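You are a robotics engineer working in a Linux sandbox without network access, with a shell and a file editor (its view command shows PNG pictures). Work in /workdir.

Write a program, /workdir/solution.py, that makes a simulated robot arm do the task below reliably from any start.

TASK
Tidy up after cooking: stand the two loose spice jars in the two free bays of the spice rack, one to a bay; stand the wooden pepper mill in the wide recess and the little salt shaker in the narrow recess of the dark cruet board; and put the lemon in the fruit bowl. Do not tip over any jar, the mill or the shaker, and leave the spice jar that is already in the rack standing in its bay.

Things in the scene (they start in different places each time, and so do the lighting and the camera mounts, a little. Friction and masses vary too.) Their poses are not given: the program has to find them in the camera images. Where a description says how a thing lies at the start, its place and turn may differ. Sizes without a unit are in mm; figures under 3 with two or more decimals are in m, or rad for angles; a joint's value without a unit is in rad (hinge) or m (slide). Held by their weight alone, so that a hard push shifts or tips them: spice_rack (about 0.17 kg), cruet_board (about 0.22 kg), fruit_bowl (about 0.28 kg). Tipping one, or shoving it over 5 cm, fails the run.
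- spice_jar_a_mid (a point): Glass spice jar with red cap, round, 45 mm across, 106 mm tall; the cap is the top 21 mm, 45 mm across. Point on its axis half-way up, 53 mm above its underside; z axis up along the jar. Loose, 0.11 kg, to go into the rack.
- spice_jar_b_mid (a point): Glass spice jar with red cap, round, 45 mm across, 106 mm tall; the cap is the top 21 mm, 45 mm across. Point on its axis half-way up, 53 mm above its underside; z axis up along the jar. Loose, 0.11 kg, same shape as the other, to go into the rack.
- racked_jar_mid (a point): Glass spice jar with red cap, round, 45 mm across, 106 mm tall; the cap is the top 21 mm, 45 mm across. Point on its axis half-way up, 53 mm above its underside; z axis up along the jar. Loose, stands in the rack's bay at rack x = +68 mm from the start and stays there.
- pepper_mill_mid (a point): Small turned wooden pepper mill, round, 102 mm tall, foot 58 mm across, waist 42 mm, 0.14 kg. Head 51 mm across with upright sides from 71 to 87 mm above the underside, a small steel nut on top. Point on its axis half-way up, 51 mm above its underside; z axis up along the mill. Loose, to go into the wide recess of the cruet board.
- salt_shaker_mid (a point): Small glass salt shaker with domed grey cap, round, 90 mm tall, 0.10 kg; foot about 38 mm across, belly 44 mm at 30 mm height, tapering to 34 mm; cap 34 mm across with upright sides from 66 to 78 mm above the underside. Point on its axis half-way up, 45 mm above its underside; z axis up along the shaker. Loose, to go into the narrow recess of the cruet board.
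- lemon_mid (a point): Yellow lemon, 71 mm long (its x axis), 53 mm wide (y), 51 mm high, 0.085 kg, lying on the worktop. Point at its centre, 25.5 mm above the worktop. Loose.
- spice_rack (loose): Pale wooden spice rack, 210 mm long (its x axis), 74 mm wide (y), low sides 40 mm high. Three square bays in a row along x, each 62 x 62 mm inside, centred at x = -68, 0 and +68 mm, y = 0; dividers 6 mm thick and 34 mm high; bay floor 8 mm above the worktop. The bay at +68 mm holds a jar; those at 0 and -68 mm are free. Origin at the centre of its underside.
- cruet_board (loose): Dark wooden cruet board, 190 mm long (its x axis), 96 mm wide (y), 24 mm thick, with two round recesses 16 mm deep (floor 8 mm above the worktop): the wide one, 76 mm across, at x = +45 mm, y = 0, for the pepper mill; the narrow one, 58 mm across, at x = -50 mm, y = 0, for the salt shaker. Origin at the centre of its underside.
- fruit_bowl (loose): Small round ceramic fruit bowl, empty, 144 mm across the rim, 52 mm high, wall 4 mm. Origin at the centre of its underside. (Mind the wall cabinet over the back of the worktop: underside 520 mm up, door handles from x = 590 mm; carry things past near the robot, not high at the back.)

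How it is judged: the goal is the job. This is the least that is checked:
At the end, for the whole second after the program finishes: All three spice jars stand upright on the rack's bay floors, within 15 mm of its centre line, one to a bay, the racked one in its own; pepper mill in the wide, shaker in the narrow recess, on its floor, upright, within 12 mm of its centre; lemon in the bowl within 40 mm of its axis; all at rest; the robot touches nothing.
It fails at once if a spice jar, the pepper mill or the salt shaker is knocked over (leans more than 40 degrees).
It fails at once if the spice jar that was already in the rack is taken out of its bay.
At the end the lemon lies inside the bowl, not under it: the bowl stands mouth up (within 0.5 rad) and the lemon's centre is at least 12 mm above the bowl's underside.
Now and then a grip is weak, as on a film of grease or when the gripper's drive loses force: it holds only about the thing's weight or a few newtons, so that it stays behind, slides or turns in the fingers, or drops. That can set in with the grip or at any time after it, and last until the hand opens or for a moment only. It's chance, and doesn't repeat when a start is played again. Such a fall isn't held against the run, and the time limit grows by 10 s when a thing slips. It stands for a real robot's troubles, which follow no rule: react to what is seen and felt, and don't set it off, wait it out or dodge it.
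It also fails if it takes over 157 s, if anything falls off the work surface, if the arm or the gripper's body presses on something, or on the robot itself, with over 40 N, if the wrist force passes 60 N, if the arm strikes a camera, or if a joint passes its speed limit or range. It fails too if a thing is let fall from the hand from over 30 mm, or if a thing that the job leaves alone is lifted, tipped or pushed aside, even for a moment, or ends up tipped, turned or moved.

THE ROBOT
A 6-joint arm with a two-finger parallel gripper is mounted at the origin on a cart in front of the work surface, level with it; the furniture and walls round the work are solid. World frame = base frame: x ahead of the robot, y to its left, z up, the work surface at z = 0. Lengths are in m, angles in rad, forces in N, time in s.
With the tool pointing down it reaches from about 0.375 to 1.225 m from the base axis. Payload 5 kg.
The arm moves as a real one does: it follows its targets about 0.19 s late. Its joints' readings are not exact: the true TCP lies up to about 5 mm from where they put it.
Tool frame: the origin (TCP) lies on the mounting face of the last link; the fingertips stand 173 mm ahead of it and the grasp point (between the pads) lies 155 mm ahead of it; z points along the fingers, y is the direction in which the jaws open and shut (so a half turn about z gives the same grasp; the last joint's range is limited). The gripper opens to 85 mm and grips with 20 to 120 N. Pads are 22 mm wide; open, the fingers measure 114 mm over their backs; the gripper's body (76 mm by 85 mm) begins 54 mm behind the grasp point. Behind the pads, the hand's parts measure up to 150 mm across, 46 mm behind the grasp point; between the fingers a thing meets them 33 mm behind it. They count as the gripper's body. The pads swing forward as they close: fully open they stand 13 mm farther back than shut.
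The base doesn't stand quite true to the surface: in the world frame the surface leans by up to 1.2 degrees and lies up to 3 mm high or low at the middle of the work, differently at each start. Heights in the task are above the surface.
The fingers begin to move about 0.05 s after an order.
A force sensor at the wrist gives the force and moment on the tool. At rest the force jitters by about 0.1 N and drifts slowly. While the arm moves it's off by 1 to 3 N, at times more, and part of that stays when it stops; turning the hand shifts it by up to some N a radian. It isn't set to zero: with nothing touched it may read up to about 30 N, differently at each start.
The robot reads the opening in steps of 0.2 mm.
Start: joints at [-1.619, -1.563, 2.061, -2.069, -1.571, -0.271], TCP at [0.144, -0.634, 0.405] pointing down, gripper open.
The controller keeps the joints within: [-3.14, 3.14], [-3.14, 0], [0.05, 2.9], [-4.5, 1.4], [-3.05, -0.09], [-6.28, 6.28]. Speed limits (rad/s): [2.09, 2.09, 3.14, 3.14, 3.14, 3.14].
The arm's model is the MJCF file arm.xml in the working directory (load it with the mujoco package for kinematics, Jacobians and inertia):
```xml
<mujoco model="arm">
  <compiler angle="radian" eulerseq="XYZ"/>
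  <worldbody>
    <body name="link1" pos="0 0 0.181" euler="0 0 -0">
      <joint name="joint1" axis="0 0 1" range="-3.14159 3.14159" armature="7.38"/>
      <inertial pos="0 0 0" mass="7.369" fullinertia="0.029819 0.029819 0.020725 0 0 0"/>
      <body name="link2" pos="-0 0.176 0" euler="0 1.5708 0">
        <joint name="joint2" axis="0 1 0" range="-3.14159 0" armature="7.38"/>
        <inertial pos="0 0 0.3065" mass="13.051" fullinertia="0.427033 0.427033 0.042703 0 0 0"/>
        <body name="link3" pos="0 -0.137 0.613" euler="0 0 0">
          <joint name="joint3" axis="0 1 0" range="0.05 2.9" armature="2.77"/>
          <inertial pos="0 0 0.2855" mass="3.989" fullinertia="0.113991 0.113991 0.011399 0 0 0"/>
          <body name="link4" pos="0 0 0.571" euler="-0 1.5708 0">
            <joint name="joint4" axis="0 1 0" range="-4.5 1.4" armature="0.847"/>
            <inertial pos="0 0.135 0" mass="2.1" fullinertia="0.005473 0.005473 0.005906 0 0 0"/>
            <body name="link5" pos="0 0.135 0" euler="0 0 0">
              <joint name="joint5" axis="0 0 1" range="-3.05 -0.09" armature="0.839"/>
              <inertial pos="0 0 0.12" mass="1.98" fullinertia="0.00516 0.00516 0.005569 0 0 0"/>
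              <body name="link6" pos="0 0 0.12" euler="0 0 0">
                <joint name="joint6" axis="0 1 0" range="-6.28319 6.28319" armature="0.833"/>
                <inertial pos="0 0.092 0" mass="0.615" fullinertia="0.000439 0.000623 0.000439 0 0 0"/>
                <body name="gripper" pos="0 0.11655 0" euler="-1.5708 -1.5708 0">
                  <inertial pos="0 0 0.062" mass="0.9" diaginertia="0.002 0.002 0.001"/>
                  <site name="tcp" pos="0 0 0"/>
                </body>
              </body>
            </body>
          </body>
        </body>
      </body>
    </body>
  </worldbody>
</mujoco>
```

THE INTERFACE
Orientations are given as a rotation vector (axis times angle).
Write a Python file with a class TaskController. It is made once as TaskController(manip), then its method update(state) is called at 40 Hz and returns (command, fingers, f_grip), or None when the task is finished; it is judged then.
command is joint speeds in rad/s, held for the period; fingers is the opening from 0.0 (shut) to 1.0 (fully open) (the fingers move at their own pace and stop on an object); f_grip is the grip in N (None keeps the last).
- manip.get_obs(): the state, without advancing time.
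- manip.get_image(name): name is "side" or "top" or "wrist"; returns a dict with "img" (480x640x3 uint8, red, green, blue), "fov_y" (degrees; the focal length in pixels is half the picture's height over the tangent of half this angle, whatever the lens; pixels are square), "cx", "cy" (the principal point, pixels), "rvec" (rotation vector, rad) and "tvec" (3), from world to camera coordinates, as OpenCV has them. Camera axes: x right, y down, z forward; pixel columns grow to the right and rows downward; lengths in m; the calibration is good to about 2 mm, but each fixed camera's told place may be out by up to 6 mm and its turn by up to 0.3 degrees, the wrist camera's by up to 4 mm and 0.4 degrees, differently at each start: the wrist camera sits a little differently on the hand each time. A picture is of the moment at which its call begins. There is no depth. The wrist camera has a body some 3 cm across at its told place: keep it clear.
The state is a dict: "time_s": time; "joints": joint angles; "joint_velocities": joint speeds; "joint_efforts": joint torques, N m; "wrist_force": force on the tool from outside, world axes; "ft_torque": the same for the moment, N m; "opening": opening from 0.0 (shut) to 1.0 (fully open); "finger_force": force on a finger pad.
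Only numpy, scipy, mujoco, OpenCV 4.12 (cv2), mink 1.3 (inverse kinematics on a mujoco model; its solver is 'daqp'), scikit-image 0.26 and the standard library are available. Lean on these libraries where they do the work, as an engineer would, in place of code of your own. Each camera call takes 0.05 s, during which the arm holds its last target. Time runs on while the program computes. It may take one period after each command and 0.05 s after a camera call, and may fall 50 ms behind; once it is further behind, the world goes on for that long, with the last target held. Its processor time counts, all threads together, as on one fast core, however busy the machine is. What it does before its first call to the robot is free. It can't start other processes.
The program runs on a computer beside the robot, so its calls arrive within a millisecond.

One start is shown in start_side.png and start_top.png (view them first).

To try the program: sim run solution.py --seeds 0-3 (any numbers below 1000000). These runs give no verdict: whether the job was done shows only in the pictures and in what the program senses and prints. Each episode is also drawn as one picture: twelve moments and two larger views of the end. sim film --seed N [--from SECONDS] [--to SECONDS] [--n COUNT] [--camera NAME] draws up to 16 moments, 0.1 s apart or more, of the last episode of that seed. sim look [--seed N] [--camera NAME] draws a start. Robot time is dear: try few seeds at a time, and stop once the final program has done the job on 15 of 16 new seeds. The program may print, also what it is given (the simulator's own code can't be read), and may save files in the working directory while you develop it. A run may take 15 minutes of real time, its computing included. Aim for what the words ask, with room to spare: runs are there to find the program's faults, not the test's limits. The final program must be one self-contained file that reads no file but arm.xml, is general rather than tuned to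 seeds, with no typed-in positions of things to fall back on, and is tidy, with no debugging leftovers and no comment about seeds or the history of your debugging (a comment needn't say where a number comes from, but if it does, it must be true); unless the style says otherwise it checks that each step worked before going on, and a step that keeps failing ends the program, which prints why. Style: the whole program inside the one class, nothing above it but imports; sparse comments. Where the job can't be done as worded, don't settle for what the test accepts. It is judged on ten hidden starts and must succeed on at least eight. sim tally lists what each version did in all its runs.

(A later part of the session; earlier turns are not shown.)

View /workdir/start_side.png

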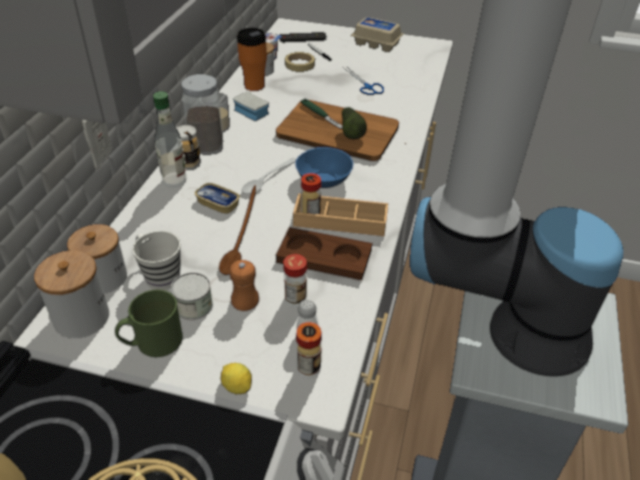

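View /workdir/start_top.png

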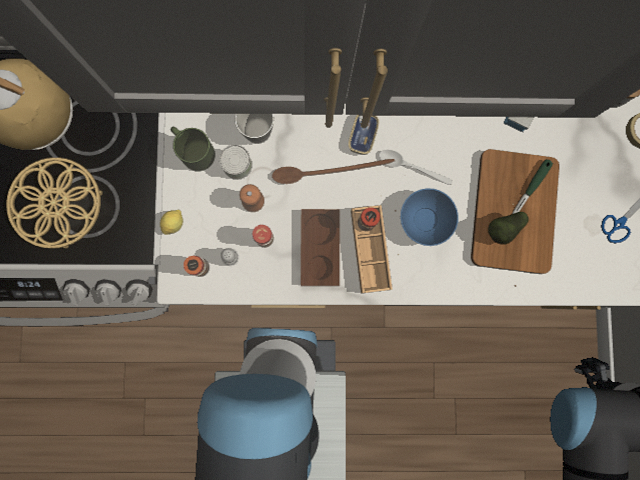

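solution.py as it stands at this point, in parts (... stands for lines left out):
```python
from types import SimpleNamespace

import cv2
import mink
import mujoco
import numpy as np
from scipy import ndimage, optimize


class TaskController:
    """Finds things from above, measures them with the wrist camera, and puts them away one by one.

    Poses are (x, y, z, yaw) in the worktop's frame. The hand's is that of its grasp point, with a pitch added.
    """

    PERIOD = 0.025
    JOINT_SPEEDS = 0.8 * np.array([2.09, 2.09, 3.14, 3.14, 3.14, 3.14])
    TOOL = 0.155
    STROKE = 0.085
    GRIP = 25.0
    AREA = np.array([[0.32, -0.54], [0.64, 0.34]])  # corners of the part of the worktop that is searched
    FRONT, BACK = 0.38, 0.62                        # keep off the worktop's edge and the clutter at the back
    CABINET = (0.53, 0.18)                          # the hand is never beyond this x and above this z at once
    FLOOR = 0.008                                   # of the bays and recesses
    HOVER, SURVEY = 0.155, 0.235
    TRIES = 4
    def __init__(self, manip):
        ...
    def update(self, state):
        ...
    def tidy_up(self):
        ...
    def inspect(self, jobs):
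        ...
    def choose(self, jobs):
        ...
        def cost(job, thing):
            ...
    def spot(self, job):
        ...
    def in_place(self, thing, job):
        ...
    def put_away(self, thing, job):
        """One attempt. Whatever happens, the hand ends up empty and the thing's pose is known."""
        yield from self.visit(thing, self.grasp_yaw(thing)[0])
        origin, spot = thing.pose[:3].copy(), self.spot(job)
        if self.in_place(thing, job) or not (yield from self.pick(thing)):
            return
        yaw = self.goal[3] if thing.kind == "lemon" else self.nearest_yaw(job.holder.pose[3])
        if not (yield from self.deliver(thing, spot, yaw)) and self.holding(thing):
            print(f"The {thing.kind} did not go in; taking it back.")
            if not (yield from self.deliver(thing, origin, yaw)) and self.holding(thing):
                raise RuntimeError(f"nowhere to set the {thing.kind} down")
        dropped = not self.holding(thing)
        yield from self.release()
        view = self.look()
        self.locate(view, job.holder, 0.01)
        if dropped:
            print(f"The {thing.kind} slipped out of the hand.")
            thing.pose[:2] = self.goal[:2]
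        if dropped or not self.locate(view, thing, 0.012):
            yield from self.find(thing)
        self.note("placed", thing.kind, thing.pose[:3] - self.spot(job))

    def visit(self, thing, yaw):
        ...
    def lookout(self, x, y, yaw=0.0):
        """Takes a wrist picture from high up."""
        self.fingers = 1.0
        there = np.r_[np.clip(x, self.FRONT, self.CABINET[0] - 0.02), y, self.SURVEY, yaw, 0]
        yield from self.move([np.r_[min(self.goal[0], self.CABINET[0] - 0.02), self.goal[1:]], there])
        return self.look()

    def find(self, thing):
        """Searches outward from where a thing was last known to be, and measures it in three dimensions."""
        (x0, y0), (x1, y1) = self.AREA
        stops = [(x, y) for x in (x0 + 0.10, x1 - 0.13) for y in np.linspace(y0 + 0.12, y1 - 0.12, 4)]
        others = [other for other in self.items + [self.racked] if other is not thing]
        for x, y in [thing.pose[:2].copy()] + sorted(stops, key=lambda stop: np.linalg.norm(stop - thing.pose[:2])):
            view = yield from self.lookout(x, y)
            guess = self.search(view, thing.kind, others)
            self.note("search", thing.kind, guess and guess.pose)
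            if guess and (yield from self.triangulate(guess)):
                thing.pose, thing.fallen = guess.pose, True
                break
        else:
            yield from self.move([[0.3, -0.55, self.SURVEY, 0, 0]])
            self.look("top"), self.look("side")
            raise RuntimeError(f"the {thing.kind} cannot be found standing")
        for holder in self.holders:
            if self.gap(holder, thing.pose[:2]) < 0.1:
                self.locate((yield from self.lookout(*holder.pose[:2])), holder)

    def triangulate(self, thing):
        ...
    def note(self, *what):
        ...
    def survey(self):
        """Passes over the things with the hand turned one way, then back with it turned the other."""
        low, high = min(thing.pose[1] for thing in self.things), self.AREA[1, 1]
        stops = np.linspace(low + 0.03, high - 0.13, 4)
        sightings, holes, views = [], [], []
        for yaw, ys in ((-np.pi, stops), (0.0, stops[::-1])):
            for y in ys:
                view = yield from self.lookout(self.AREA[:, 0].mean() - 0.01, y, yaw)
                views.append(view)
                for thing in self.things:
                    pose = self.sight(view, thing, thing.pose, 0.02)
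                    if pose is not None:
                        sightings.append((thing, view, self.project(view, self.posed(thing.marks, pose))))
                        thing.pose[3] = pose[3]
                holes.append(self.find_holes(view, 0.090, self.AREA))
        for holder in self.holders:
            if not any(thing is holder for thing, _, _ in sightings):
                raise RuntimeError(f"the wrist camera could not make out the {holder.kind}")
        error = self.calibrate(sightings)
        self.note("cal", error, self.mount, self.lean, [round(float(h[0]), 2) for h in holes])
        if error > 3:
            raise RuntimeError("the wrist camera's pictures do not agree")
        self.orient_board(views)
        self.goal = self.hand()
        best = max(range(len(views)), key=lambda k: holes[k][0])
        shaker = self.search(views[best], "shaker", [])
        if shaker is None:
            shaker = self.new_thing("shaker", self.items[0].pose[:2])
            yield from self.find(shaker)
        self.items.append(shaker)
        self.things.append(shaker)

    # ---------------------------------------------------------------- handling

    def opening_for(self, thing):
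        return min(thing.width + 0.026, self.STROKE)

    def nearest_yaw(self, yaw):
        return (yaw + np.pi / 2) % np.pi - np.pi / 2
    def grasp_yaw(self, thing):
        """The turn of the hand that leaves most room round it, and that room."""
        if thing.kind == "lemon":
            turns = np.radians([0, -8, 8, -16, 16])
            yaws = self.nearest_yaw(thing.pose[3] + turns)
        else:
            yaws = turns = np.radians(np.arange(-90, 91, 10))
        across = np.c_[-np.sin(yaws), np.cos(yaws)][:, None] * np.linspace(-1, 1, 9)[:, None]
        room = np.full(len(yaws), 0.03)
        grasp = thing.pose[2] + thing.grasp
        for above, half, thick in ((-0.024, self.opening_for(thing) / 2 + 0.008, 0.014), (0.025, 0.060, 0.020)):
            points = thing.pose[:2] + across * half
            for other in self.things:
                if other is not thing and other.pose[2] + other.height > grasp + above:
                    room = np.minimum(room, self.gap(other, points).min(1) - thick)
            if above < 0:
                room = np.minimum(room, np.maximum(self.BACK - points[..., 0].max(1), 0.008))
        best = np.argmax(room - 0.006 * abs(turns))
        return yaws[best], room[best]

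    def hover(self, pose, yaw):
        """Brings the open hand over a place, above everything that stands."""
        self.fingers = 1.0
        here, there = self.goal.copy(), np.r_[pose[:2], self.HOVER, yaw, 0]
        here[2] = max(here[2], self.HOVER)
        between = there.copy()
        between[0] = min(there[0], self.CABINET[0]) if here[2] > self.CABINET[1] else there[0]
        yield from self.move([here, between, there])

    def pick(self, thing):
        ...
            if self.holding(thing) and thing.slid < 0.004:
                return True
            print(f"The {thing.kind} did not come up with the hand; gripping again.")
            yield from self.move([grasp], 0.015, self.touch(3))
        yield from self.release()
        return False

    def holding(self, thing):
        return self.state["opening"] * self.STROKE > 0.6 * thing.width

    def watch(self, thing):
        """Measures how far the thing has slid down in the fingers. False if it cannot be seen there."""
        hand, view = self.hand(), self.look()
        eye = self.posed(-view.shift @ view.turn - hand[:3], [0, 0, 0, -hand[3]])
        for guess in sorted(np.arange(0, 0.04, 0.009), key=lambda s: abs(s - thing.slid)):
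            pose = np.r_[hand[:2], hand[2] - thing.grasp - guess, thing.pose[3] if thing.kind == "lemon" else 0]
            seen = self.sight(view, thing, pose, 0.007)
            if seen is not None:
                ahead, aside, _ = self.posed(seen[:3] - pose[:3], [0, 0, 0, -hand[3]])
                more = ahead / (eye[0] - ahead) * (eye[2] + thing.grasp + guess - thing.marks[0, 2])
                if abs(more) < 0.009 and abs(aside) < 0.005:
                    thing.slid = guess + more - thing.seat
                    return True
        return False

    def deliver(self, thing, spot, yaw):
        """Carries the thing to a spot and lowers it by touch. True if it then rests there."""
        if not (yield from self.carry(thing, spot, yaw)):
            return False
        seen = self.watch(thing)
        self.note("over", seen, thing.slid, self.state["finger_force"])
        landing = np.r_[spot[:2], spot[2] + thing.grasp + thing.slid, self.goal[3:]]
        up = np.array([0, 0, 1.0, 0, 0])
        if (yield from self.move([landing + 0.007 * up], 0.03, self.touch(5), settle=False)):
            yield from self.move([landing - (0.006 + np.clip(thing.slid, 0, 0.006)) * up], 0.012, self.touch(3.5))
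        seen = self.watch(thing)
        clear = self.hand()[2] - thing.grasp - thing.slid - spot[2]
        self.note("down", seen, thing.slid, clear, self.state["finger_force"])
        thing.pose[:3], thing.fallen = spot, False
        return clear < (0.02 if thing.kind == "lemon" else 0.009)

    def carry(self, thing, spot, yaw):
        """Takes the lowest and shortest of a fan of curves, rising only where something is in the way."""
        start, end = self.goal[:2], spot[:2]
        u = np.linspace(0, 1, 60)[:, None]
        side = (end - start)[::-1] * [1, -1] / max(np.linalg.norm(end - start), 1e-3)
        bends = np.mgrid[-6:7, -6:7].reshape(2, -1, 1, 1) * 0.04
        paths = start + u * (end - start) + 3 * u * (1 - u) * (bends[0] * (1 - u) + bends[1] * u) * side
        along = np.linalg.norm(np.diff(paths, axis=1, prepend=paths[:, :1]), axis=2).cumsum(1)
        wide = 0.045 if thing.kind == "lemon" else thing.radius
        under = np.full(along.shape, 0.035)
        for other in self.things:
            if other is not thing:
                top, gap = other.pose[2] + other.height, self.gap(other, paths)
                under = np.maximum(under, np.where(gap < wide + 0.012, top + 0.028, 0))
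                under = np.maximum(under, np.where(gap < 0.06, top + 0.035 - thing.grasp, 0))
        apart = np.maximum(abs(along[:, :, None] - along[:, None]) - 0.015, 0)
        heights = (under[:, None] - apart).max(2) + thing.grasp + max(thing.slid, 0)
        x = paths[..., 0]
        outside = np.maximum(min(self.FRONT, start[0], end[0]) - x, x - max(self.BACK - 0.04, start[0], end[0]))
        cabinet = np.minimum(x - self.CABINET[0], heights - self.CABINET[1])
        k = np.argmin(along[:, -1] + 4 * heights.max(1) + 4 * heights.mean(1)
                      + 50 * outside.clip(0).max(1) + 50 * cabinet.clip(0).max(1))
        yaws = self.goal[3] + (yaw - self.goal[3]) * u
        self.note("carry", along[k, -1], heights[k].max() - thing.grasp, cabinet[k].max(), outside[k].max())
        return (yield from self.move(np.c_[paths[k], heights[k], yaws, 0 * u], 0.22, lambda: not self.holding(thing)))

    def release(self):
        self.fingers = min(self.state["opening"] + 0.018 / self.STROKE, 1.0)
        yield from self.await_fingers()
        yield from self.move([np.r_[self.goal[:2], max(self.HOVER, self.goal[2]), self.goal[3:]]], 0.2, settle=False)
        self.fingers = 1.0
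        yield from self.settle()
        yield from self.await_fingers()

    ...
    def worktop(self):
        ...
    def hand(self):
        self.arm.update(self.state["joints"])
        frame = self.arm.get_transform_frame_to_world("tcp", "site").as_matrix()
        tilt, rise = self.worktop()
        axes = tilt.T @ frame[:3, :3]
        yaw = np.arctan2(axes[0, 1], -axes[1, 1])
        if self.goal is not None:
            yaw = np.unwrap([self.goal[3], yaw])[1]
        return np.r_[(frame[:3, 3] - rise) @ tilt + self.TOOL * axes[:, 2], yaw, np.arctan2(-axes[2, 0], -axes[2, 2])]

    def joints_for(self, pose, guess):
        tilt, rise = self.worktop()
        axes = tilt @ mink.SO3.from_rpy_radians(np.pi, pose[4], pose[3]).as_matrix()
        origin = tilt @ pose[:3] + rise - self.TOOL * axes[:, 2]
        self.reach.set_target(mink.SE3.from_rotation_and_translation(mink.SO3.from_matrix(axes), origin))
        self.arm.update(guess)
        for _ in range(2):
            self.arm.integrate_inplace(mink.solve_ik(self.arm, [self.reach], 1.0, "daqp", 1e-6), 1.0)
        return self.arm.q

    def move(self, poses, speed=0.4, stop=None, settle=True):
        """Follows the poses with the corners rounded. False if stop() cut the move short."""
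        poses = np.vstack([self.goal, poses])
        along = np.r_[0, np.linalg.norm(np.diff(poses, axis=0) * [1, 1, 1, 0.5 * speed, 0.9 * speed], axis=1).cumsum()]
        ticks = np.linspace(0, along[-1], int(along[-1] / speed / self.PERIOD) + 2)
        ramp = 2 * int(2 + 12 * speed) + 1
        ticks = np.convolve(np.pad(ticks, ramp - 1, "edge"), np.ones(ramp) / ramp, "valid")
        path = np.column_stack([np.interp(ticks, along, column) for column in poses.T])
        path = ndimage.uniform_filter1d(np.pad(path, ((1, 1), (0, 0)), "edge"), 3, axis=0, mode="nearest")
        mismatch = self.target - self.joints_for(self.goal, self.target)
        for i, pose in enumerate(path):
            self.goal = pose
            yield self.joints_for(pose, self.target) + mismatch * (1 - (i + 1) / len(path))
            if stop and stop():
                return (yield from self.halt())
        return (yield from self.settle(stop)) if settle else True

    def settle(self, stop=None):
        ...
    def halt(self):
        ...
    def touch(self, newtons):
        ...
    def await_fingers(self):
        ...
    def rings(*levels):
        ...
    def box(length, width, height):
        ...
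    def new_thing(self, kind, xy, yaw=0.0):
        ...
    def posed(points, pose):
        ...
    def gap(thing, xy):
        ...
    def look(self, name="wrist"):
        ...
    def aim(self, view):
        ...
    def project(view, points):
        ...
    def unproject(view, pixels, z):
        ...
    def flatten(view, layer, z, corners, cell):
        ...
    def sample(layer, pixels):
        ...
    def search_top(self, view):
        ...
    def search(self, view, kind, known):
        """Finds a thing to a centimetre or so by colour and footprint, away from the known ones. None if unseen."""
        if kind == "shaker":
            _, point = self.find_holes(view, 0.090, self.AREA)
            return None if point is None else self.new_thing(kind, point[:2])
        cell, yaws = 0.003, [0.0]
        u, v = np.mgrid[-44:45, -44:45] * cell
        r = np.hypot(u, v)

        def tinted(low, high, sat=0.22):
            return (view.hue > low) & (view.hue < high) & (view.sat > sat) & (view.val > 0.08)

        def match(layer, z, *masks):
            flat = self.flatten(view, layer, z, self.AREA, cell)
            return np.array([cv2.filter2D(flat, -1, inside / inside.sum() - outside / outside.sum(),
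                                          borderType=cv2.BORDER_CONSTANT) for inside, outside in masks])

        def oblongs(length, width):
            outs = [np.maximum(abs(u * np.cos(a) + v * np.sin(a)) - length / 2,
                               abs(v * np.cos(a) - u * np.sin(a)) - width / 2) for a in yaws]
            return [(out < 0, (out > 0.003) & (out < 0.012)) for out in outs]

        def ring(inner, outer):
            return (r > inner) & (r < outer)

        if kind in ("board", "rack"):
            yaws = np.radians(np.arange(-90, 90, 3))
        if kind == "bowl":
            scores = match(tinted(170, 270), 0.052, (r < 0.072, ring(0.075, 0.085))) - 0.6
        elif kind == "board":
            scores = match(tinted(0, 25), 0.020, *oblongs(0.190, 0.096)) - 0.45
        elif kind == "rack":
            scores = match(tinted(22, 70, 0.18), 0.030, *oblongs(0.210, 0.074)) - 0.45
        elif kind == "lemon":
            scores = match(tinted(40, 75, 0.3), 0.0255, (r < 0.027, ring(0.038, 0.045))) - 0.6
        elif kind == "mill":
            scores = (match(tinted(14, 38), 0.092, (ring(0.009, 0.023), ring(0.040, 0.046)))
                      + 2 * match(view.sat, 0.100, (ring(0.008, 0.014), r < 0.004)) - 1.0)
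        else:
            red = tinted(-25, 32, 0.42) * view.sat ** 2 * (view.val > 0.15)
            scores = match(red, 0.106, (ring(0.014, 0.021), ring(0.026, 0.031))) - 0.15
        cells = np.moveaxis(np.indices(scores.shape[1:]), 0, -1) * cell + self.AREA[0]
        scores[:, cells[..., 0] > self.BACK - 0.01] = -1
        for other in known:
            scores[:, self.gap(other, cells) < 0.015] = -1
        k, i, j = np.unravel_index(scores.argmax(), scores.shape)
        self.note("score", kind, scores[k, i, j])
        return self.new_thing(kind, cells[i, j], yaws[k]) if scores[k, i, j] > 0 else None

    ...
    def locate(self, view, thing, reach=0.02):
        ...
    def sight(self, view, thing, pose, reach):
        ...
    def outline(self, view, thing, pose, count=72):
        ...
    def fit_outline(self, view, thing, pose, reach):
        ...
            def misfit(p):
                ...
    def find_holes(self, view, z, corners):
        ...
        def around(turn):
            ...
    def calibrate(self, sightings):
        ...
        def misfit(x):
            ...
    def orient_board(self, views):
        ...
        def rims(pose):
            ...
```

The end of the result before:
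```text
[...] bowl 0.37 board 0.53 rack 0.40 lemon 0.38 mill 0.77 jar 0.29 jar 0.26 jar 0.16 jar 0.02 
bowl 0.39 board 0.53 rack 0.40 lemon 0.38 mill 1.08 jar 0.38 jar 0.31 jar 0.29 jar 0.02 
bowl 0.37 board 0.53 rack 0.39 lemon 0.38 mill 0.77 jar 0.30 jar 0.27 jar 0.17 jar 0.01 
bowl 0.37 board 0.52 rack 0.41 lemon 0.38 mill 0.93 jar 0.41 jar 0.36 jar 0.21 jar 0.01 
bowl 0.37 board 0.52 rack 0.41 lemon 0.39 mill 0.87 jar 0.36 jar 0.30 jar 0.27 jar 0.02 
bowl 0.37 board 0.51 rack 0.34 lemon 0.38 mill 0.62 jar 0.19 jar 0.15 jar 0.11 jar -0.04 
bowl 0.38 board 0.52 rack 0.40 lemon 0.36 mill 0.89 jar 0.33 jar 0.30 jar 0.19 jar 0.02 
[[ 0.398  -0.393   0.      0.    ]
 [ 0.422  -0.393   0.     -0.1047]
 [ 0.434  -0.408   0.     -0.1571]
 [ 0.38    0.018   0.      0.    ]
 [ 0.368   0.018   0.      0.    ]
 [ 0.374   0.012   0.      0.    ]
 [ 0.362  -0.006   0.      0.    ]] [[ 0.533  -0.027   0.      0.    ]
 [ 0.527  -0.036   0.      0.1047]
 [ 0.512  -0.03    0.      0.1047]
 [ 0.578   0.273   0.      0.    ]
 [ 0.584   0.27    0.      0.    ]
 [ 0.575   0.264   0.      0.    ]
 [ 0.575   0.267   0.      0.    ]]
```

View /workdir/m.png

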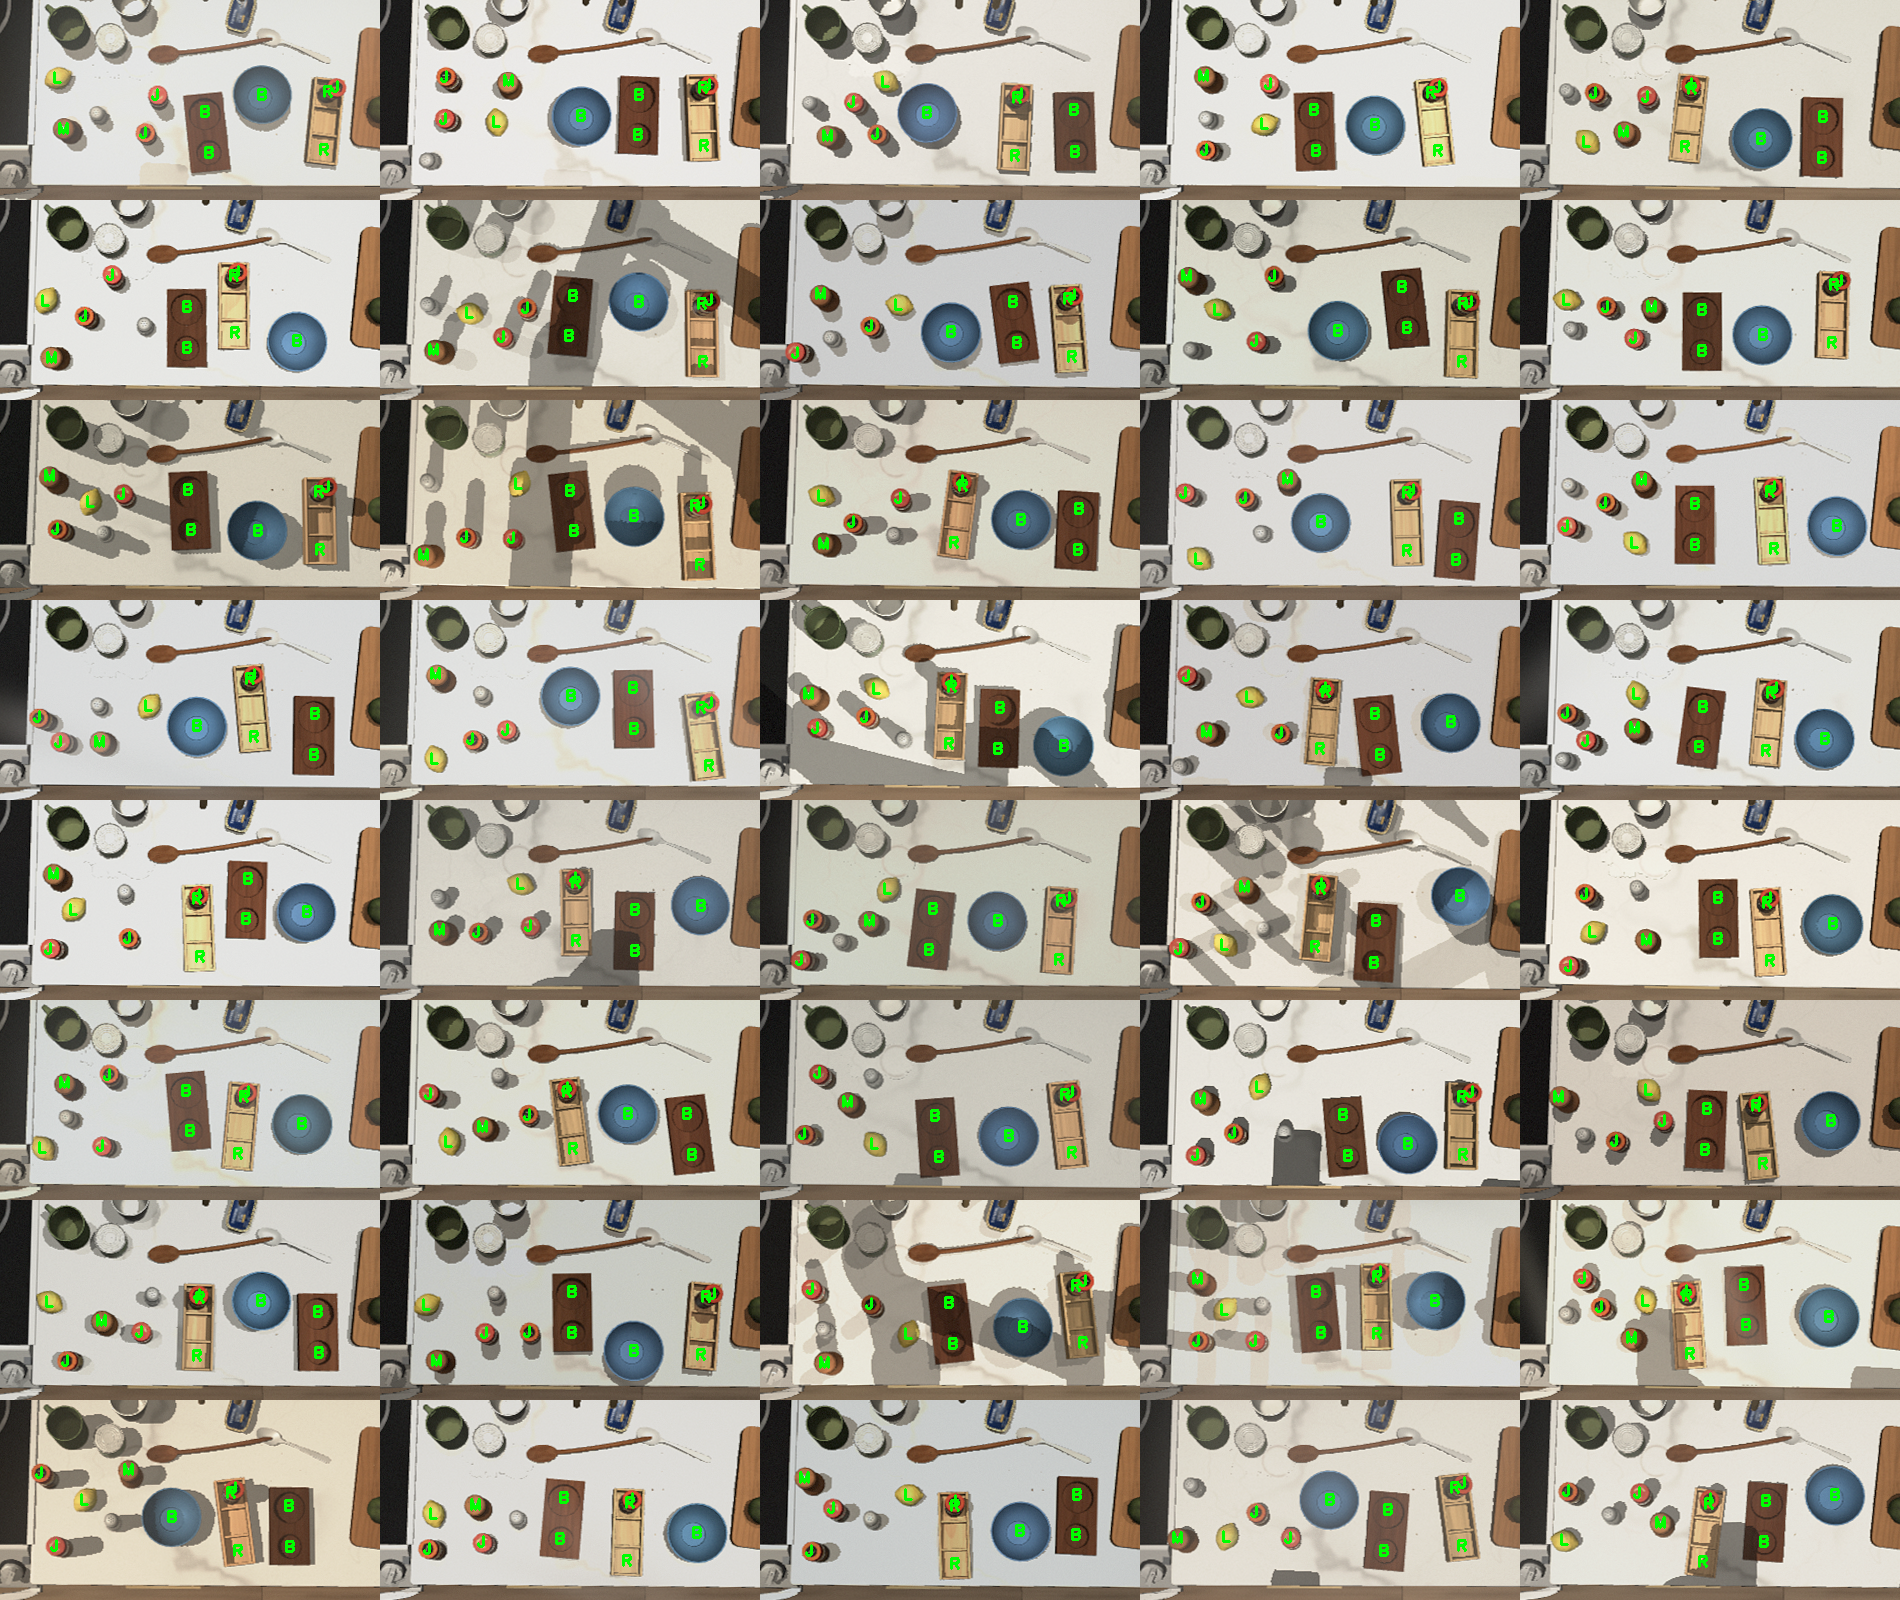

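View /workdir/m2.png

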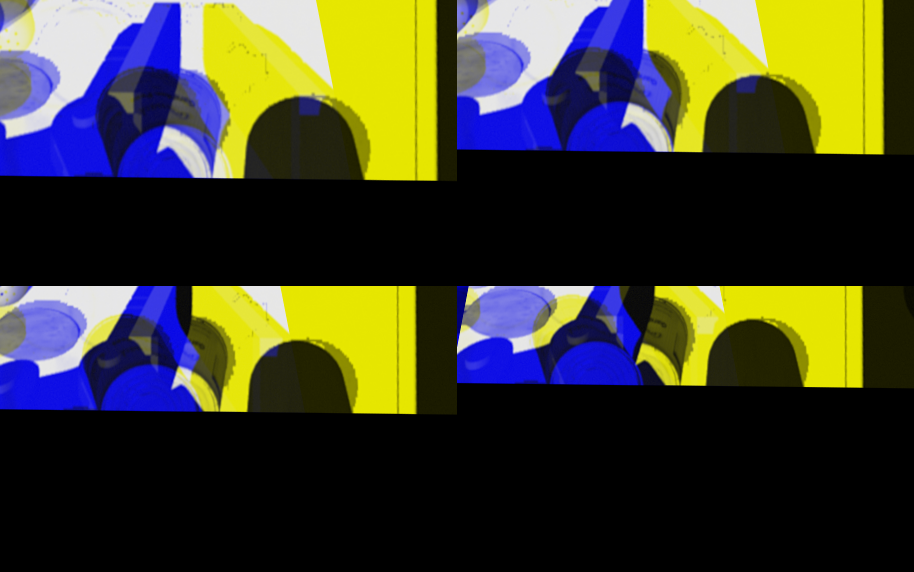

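```bash
cd /workdir; cp solution.py master.py; cat > ed3.py <<'E'
s=open('master.py').read()
def between(a,b,new):
    global s
    i=s.index(a);j=s.index(b,i);s=s[:i]+new+s[j:]
def rep(a,b):
    global s
    assert a in s,a
    s=s.replace(a,b)
rep("The hand's is that of its grasp point, with a pitch added.","The hand's is that of its grasp point, fingers down.")
rep("import ndimage, optimize","import optimize")
rep("""            if not (yield from self.deliver(thing, origin, yaw)) and self.holding(thing):
                raise RuntimeError(f"nowhere to set the {thing.kind} down")
""","""            yield from self.deliver(thing, origin, yaw)
""")
rep("self.SURVEY, yaw, 0]","self.SURVEY, yaw]")
rep("""            yield from self.move([[0.3, -0.55, self.SURVEY, 0, 0]])
            self.look("top"), self.look("side")
""","")
rep('cannot be found standing")','cannot be found: it has toppled or rolled away")')
between("        best = max(range(len(views))","    # ---------------------------------------------------------------- handling",'''        for thing in self.items:
            if thing.kind not in ("lemon",) and not any(thing is seen for seen, _, _ in sightings):
                yield from self.visit(thing, 0.0)
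        shaker = self.search(views[np.argmax([score for score, _ in holes])], "shaker", [])
        if shaker is None:
            shaker = self.new_thing("shaker", self.items[0].pose[:2])
            yield from self.find(shaker)
        self.items.append(shaker)
        self.things.append(shaker)

'''.replace('thing.kind not in ("lemon",) and ',''))
rep("return min(thing.width + 0.026, self.STROKE)","return thing.width + (0.028 if thing.fallen else 0.019)")
rep("self.opening_for(thing) / 2 + 0.008, 0.014), (0.025, 0.060, 0.020))","self.opening_for(thing) / 2 + 0.006, 0.014), (0.028, 0.058, 0.020))")
between("        here, there = self.goal.copy()","    def holding",'''        here = np.r_[self.goal[:2], max(self.goal[2], self.HOVER), self.goal[3]]
        there = np.r_[pose[:2], self.HOVER, yaw]
        between = np.r_[min(there[0], self.CABINET[0]), there[1:]] if here[2] > self.CABINET[1] else there
        yield from self.move([here, between, there])

    def pick(self, thing):
        """Grips the thing and lifts it a little. If it does not come along, lets go and returns False."""
        self.fingers = self.opening_for(thing) / self.STROKE
        yaw, room = self.grasp_yaw(thing)
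        self.note("room", thing.kind, room, yaw)
        if room < -0.008:
            raise RuntimeError(f"no room for the fingers round the {thing.kind}")
        above = np.r_[thing.pose[:2], self.HOVER, self.goal[3] + self.nearest_yaw(yaw - self.goal[3])]
        grasp = np.r_[thing.pose[:2], thing.pose[2] + thing.grasp, above[3]]
        if np.linalg.norm((above - self.goal) * [1, 1, 1, 0.05]) > 0.003:
            yield from self.move([above])
        if not (yield from self.move([above, grasp], 0.03 if thing.fallen else 0.12, self.touch(8))):
            print(f"The fingers met something on the way down to the {thing.kind}.")
            thing.fallen = True
            yield from self.move([above], 0.1)
            return False
        self.fingers = 0.0
        yield from self.await_fingers()
        if abs(self.state["opening"] * self.STROKE - thing.width) < 0.012:
            thing.seat = thing.slid = 0.0
            self.watch(thing)
            thing.seat, thing.slid = thing.slid, 0.0
            yield from self.move([grasp + 0.012 * self.UP], 0.06)
            self.watch(thing)
            if self.holding(thing) and thing.slid < 0.004 and self.state["finger_force"] > 0.8 * self.GRIP:
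                return True
            yield from self.move([grasp], 0.015, self.touch(3))
        print(f"The grip on the {thing.kind} did not hold; trying again.")
        yield from self.release()
        return False

''')
between("    def watch","    def carry",'''    def watch(self, thing):
        """Measures how far the thing has slid down in the fingers, if it can be seen there."""
        hand, view = self.hand(), self.look()
        to_hand = [0, 0, 0, -hand[3]]
        eye = self.posed(-view.shift @ view.turn - hand[:3], to_hand)
        for guess in sorted(np.arange(0, 0.04, 0.009), key=lambda slid: abs(slid - thing.slid)):
            pose = hand - (thing.grasp + guess) * self.UP
            seen = self.sight(view, thing, pose, 0.007)
            if seen is not None:
                ahead, aside, _ = self.posed(seen[:3] - pose[:3], to_hand)
                further = ahead / (eye[0] - ahead) * (eye[2] + thing.grasp + guess - thing.marks[0, 2])
                if abs(further) < 0.009 and abs(aside) < 0.005:
                    thing.slid = guess + further - thing.seat
                    self.note("watch", thing.kind, thing.slid, self.state["finger_force"])
                    return
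        self.note("UNSEEN in hand", thing.kind)

    def deliver(self, thing, spot, yaw):
        """Carries the thing to a spot and lowers it by touch. True if it then rests there."""
        if not (yield from self.carry(thing, spot, yaw)):
            return False
        self.watch(thing)
        landing = np.r_[spot[:2], spot[2] + thing.grasp + thing.slid, self.goal[3]]
        for height, speed, newtons in ((0.007, 0.03, 5.0), (-0.006 - np.clip(thing.slid, 0, 0.006), 0.012, 3.5)):
            touch = self.touch(newtons)
            yield from self.move([landing + height * self.UP], speed, lambda: touch() or not self.holding(thing),
                                 settle=height < 0)
            if not self.holding(thing):
                return False
        self.watch(thing)
        thing.pose[:3], thing.fallen = spot, False
        clear = self.hand()[2] - thing.grasp - thing.slid - spot[2]
        self.note("down", clear)
        return clear < (0.02 if thing.kind == "lemon" else 0.009)

''')
rep("np.c_[paths[k], heights[k], yaws, 0 * u]","np.c_[paths[k], heights[k], yaws]")
rep("max(self.HOVER, self.goal[2]), self.goal[3:]]]","max(self.HOVER, self.goal[2]), self.goal[3]]]")
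rep("yaw, np.arctan2(-axes[2, 0], -axes[2, 2])]","yaw]")
rep("np.pi, pose[4], pose[3]","np.pi, 0.0, pose[3]")
rep("[1, 1, 1, 0.5 * speed, 0.9 * speed]","[1, 1, 1, 0.5 * speed]")
rep("""        path = ndimage.uniform_filter1d(np.pad(path, ((1, 1), (0, 0)), "edge"), 3, axis=0, mode="nearest")\n""","")
rep("Follows the poses with the corners rounded.","Follows the poses, easing in and out.")
rep("    TRIES = 4\n","    UP = np.array([0, 0, 1.0, 0])\n    TRIES = 4\n")
rep("ring(0.026, 0.031))) - 0.15","ring(0.026, 0.031))) - 0.1")
rep("tinted(-25, 32, 0.42)","tinted(-25, 32, 0.3)")
open('master.py','w').write(s)
E
python ed3.py; cat > inject.py <<'E'

_Dev = TaskController
class TaskController(_Dev):
    """Development only: lets go of each thing once, from low down, at a wrong place."""
    def carry(s, thing, spot, yaw):
        done = s.__dict__.setdefault('inj', [])
        mode = s.__dict__.setdefault('mode', MODE)
        if thing.kind in done or thing.kind not in mode:
            return (yield from _Dev.carry(s, thing, spot, yaw))
        done.append(thing.kind); how = mode[thing.kind]
        s.note('INJECT', thing.kind, how)
        if how == 'rim':
            ok = yield from _Dev.carry(s, thing, spot, yaw)
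            o = s.posed([0, .016, 0], [0, 0, 0, yaw]); spot[:2] += o[:2]
            yield from s.move([s.goal + np.r_[o, 0]], .1)
            return ok
        if how == 'free':
            c = np.mgrid[.40:.56:.01, .05:.26:.01].reshape(2, -1).T
            g = np.min([s.gap(t, c) for t in s.things], 0); p = np.r_[c[g.argmax()], 0]
            yaw = s.goal[3]
        elif how == 'bowl': p = np.r_[s.bowl.pose[:2], .004]
        elif how == 'wide': p = s.posed([.045, 0, .008], s.board.pose)
        elif how == 'own': p = spot + [.004, .005, 0]
        yield from _Dev.carry(s, thing, p, yaw)
        yield from s.move([np.r_[p[:2], p[2] + thing.grasp + .012, yaw]], .05)
        s.fingers = s.state['opening'] + .2
        yield from s.await_fingers()
        yield from s.move([np.r_[p[:2], p[2] + thing.height + .035, yaw]], .15)
        s.fingers = 0
        yield from s.move([np.r_[p[0], p[1] - .04, .16, yaw]], .2)
        yield from s.await_fingers()
        return False
E
(cat master.py devtail.py; echo "MODE=dict(jar='free',shaker='bowl')"; cat inject.py) > i1.py
(cat master.py devtail.py; echo "MODE=dict(mill='free',lemon='free',jar='own')"; cat inject.py) > i2.py
(cat master.py devtail.py; echo "MODE=dict(jar='rim',mill='rim',shaker='free')"; cat inject.py) > i3.py
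cat > flt.sh <<'E'
grep -v -e locate -e rims -e ' score ' -e 'drawn' -e 'printed:' | awk '/ watch /{if($4<0.003&&$4>-0.003)next} / down /{if($3<0.003&&$3>-0.003)next} / room /{if($4>0.012)next} / carry /{if($5<0.003&&$6<0.004)next} {print}'
E
sim run i1.py --seeds 115 >a1.txt; sim run i2.py --seeds 111 > a2.txt; sim run i3.py --seeds 117 > a3.txt; cat a1.txt a2.txt a3.txt | sh flt.sh
```

```text
seed 115: stopped at 125.29 s: the program stopped with an error, or used up its computing time (125.29 s, 0.42 s of it while the program computed)
  peaks (forces smoothed over 0.04 s; joint_speed as a share of its limit): {'wrist_N': 24.61, 'joint_speed': 0.63}
    Traceback (most recent call last):
      File "/workdir/i1.py", line 735, in update
        pickle.dump((s.shots, s.log), s.f); s.f.flush(); s.shots = []; s.log = []
        ~~~~~~~~~~~^^^^^^^^^^^^^^^^^^^^^^^
    OSError: [Errno 27] File too large
    tag -0.06437
    12.7 cal 0.6695 [ 0.0019 -0.001   0.0013  0.0003 -0.0016  0.0005] [-0.008   0.003  -0.0026] [0.01, 0.01, 0.28, 0.33, 0.39, 0.46, -0.0, 0.0]
    16.1 search jar [0.464 0.09  0.    0.   ]
    18.2 triangulated [ 0.4108  0.1157 -0.0595] [  2.7976  13.5446  -2.7343 -13.2412]
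    19.5 search jar [0.428 0.198 0.    0.   ]
    21.9 triangulated [ 0.4135  0.2104 -0.0011] [ 0.0141  0.1143 -0.0139 -0.1125]
    27.7 INJECT jar free
    The jar slipped out of the hand.
    35.1 search jar [0.56  0.222 0.    0.   ]
    36.8 triangulated [ 0.5585  0.2212 -0.0023] [-0.0006  0.4156  0.0006 -0.416 ]
    36.8 placed jar [ 0.1249  0.4631 -0.0103]
    48.3 down -0.0031
    49.8 placed jar [-0.0003 -0.0009  0.    ]
    53.8 watch mill 0.0114 6.7696
    The grip on the mill did not hold; trying again.
    66.6 placed mill [ 0.0008 -0.0002  0.    ]
    71.0 INJECT shaker bowl
    The shaker slipped out of the hand.
    79.1 search shaker [ 0.4552 -0.1017  0.      0.    ]
    81.0 triangulated [ 0.4565 -0.1021  0.0048] [-0.0001 -0.1786  0.0001  0.1788]
    83.1 placed shaker [ 0.0681  0.284  -0.0032]
    94.7 placed shaker [ 0.001  -0.0008  0.    ]
    107.2 placed jar [0.0007 0.0006 0.    ]
    109.0 room lemon 0.0059 -0.914
    117.7 watch lemon 0.0038 26.3254
    119.5 placed lemon [-0.001   0.0002  0.    ]
    All five things were seen in their places.
1 run
seed 111: ran (122.8 s, 0.5 s of it while the program computed)
  peaks (forces smoothed over 0.04 s; joint_speed as a share of its limit): {'wrist_N': 20.99, 'joint_speed': 0.63}
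    tag -0.04739
    13.0 cal 0.626 [ 0.0009  0.0012 -0.0046  0.0009  0.0018 -0.0003] [-0.0094 -0.0026  0.002 ] [0.01, 0.01, 0.01, 0.23, 0.65, 0.02, 0.0, 0.01]
    17.2 INJECT jar own
    The jar slipped out of the hand.
    25.8 search jar [ 0.443 -0.381  0.     0.   ]
    27.5 triangulated [ 0.4446 -0.3825  0.0084] [ 0.004   0.326  -0.004  -0.3258]
    29.8 placed jar [0.006  0.0087 0.0004]
    40.0 placed jar [-0.0001  0.0002  0.    ]
    52.3 placed jar [-0.0001  0.0002  0.    ]
    56.4 watch lemon -0.0038 24.1516
    57.1 INJECT lemon free
    The lemon slipped out of the hand.
    64.6 search lemon [0.398 0.09  0.    0.   ]
    66.5 triangulated [0.399  0.0891 0.0004] [-0.0024 -0.2947  0.0024  0.2946]
    66.5 placed lemon [-0.0824  0.3275 -0.0036]
    81.3 placed lemon [-0.0006  0.0002  0.    ]
    92.3 placed shaker [ 0.001  -0.0007  0.    ]
    96.4 INJECT mill free
    The mill slipped out of the hand.
    103.5 search mill [0.563 0.15  0.    0.   ]
    105.3 triangulated [0.5615 0.15   0.0016] [ 0.0006  0.1102 -0.0005 -0.1102]
    105.3 placed mill [ 0.02    0.235  -0.0064]
    116.2 placed mill [-0.0005 -0.0007  0.    ]
    All five things were seen in their places.
1 run
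seed 117: ran (121.72 s, 0.38 s of it while the program computed)
  peaks (forces smoothed over 0.04 s; joint_speed as a share of its limit): {'wrist_N': 29.35, 'joint_speed': 0.63}
    tag -0.06494
    12.6 cal 0.6153 [0.0049 0.0035 0.0005 0.0003 0.0001 0.0004] [ 0.0083 -0.0015 -0.0009] [0.0, 0.0, 0.56, 0.02, 0.0, 0.49, 0.22, 0.0]
    16.8 INJECT shaker free
    The shaker slipped out of the hand.
    24.4 search shaker [0.4004 0.1398 0.     0.    ]
    26.3 triangulated [ 0.4002  0.1397 -0.0005] [-0.001  -0.1826  0.001   0.1824]
    26.3 placed shaker [-0.0042  0.3479 -0.0085]
    38.5 placed shaker [0.0019 0.0008 0.    ]
    42.8 INJECT mill rim
    48.8 down 0.0134
    The mill did not go in; taking it back.
    56.5 placed mill [ 0.0233  0.4502 -0.008 ]
    66.9 placed mill [ 0.0009 -0.0004  0.    ]
    70.8 INJECT jar rim
    75.3 down 0.0311
    The jar did not go in; taking it back.
    80.8 placed jar [-0.011   0.1959 -0.008 ]
    90.2 placed jar [ 0.0001 -0.0004  0.    ]
    103.4 placed lemon [-0.0001  0.0006  0.    ]
    115.1 placed jar [0.0011 0.0003 0.    ]
    All five things were seen in their places.
1 run
```

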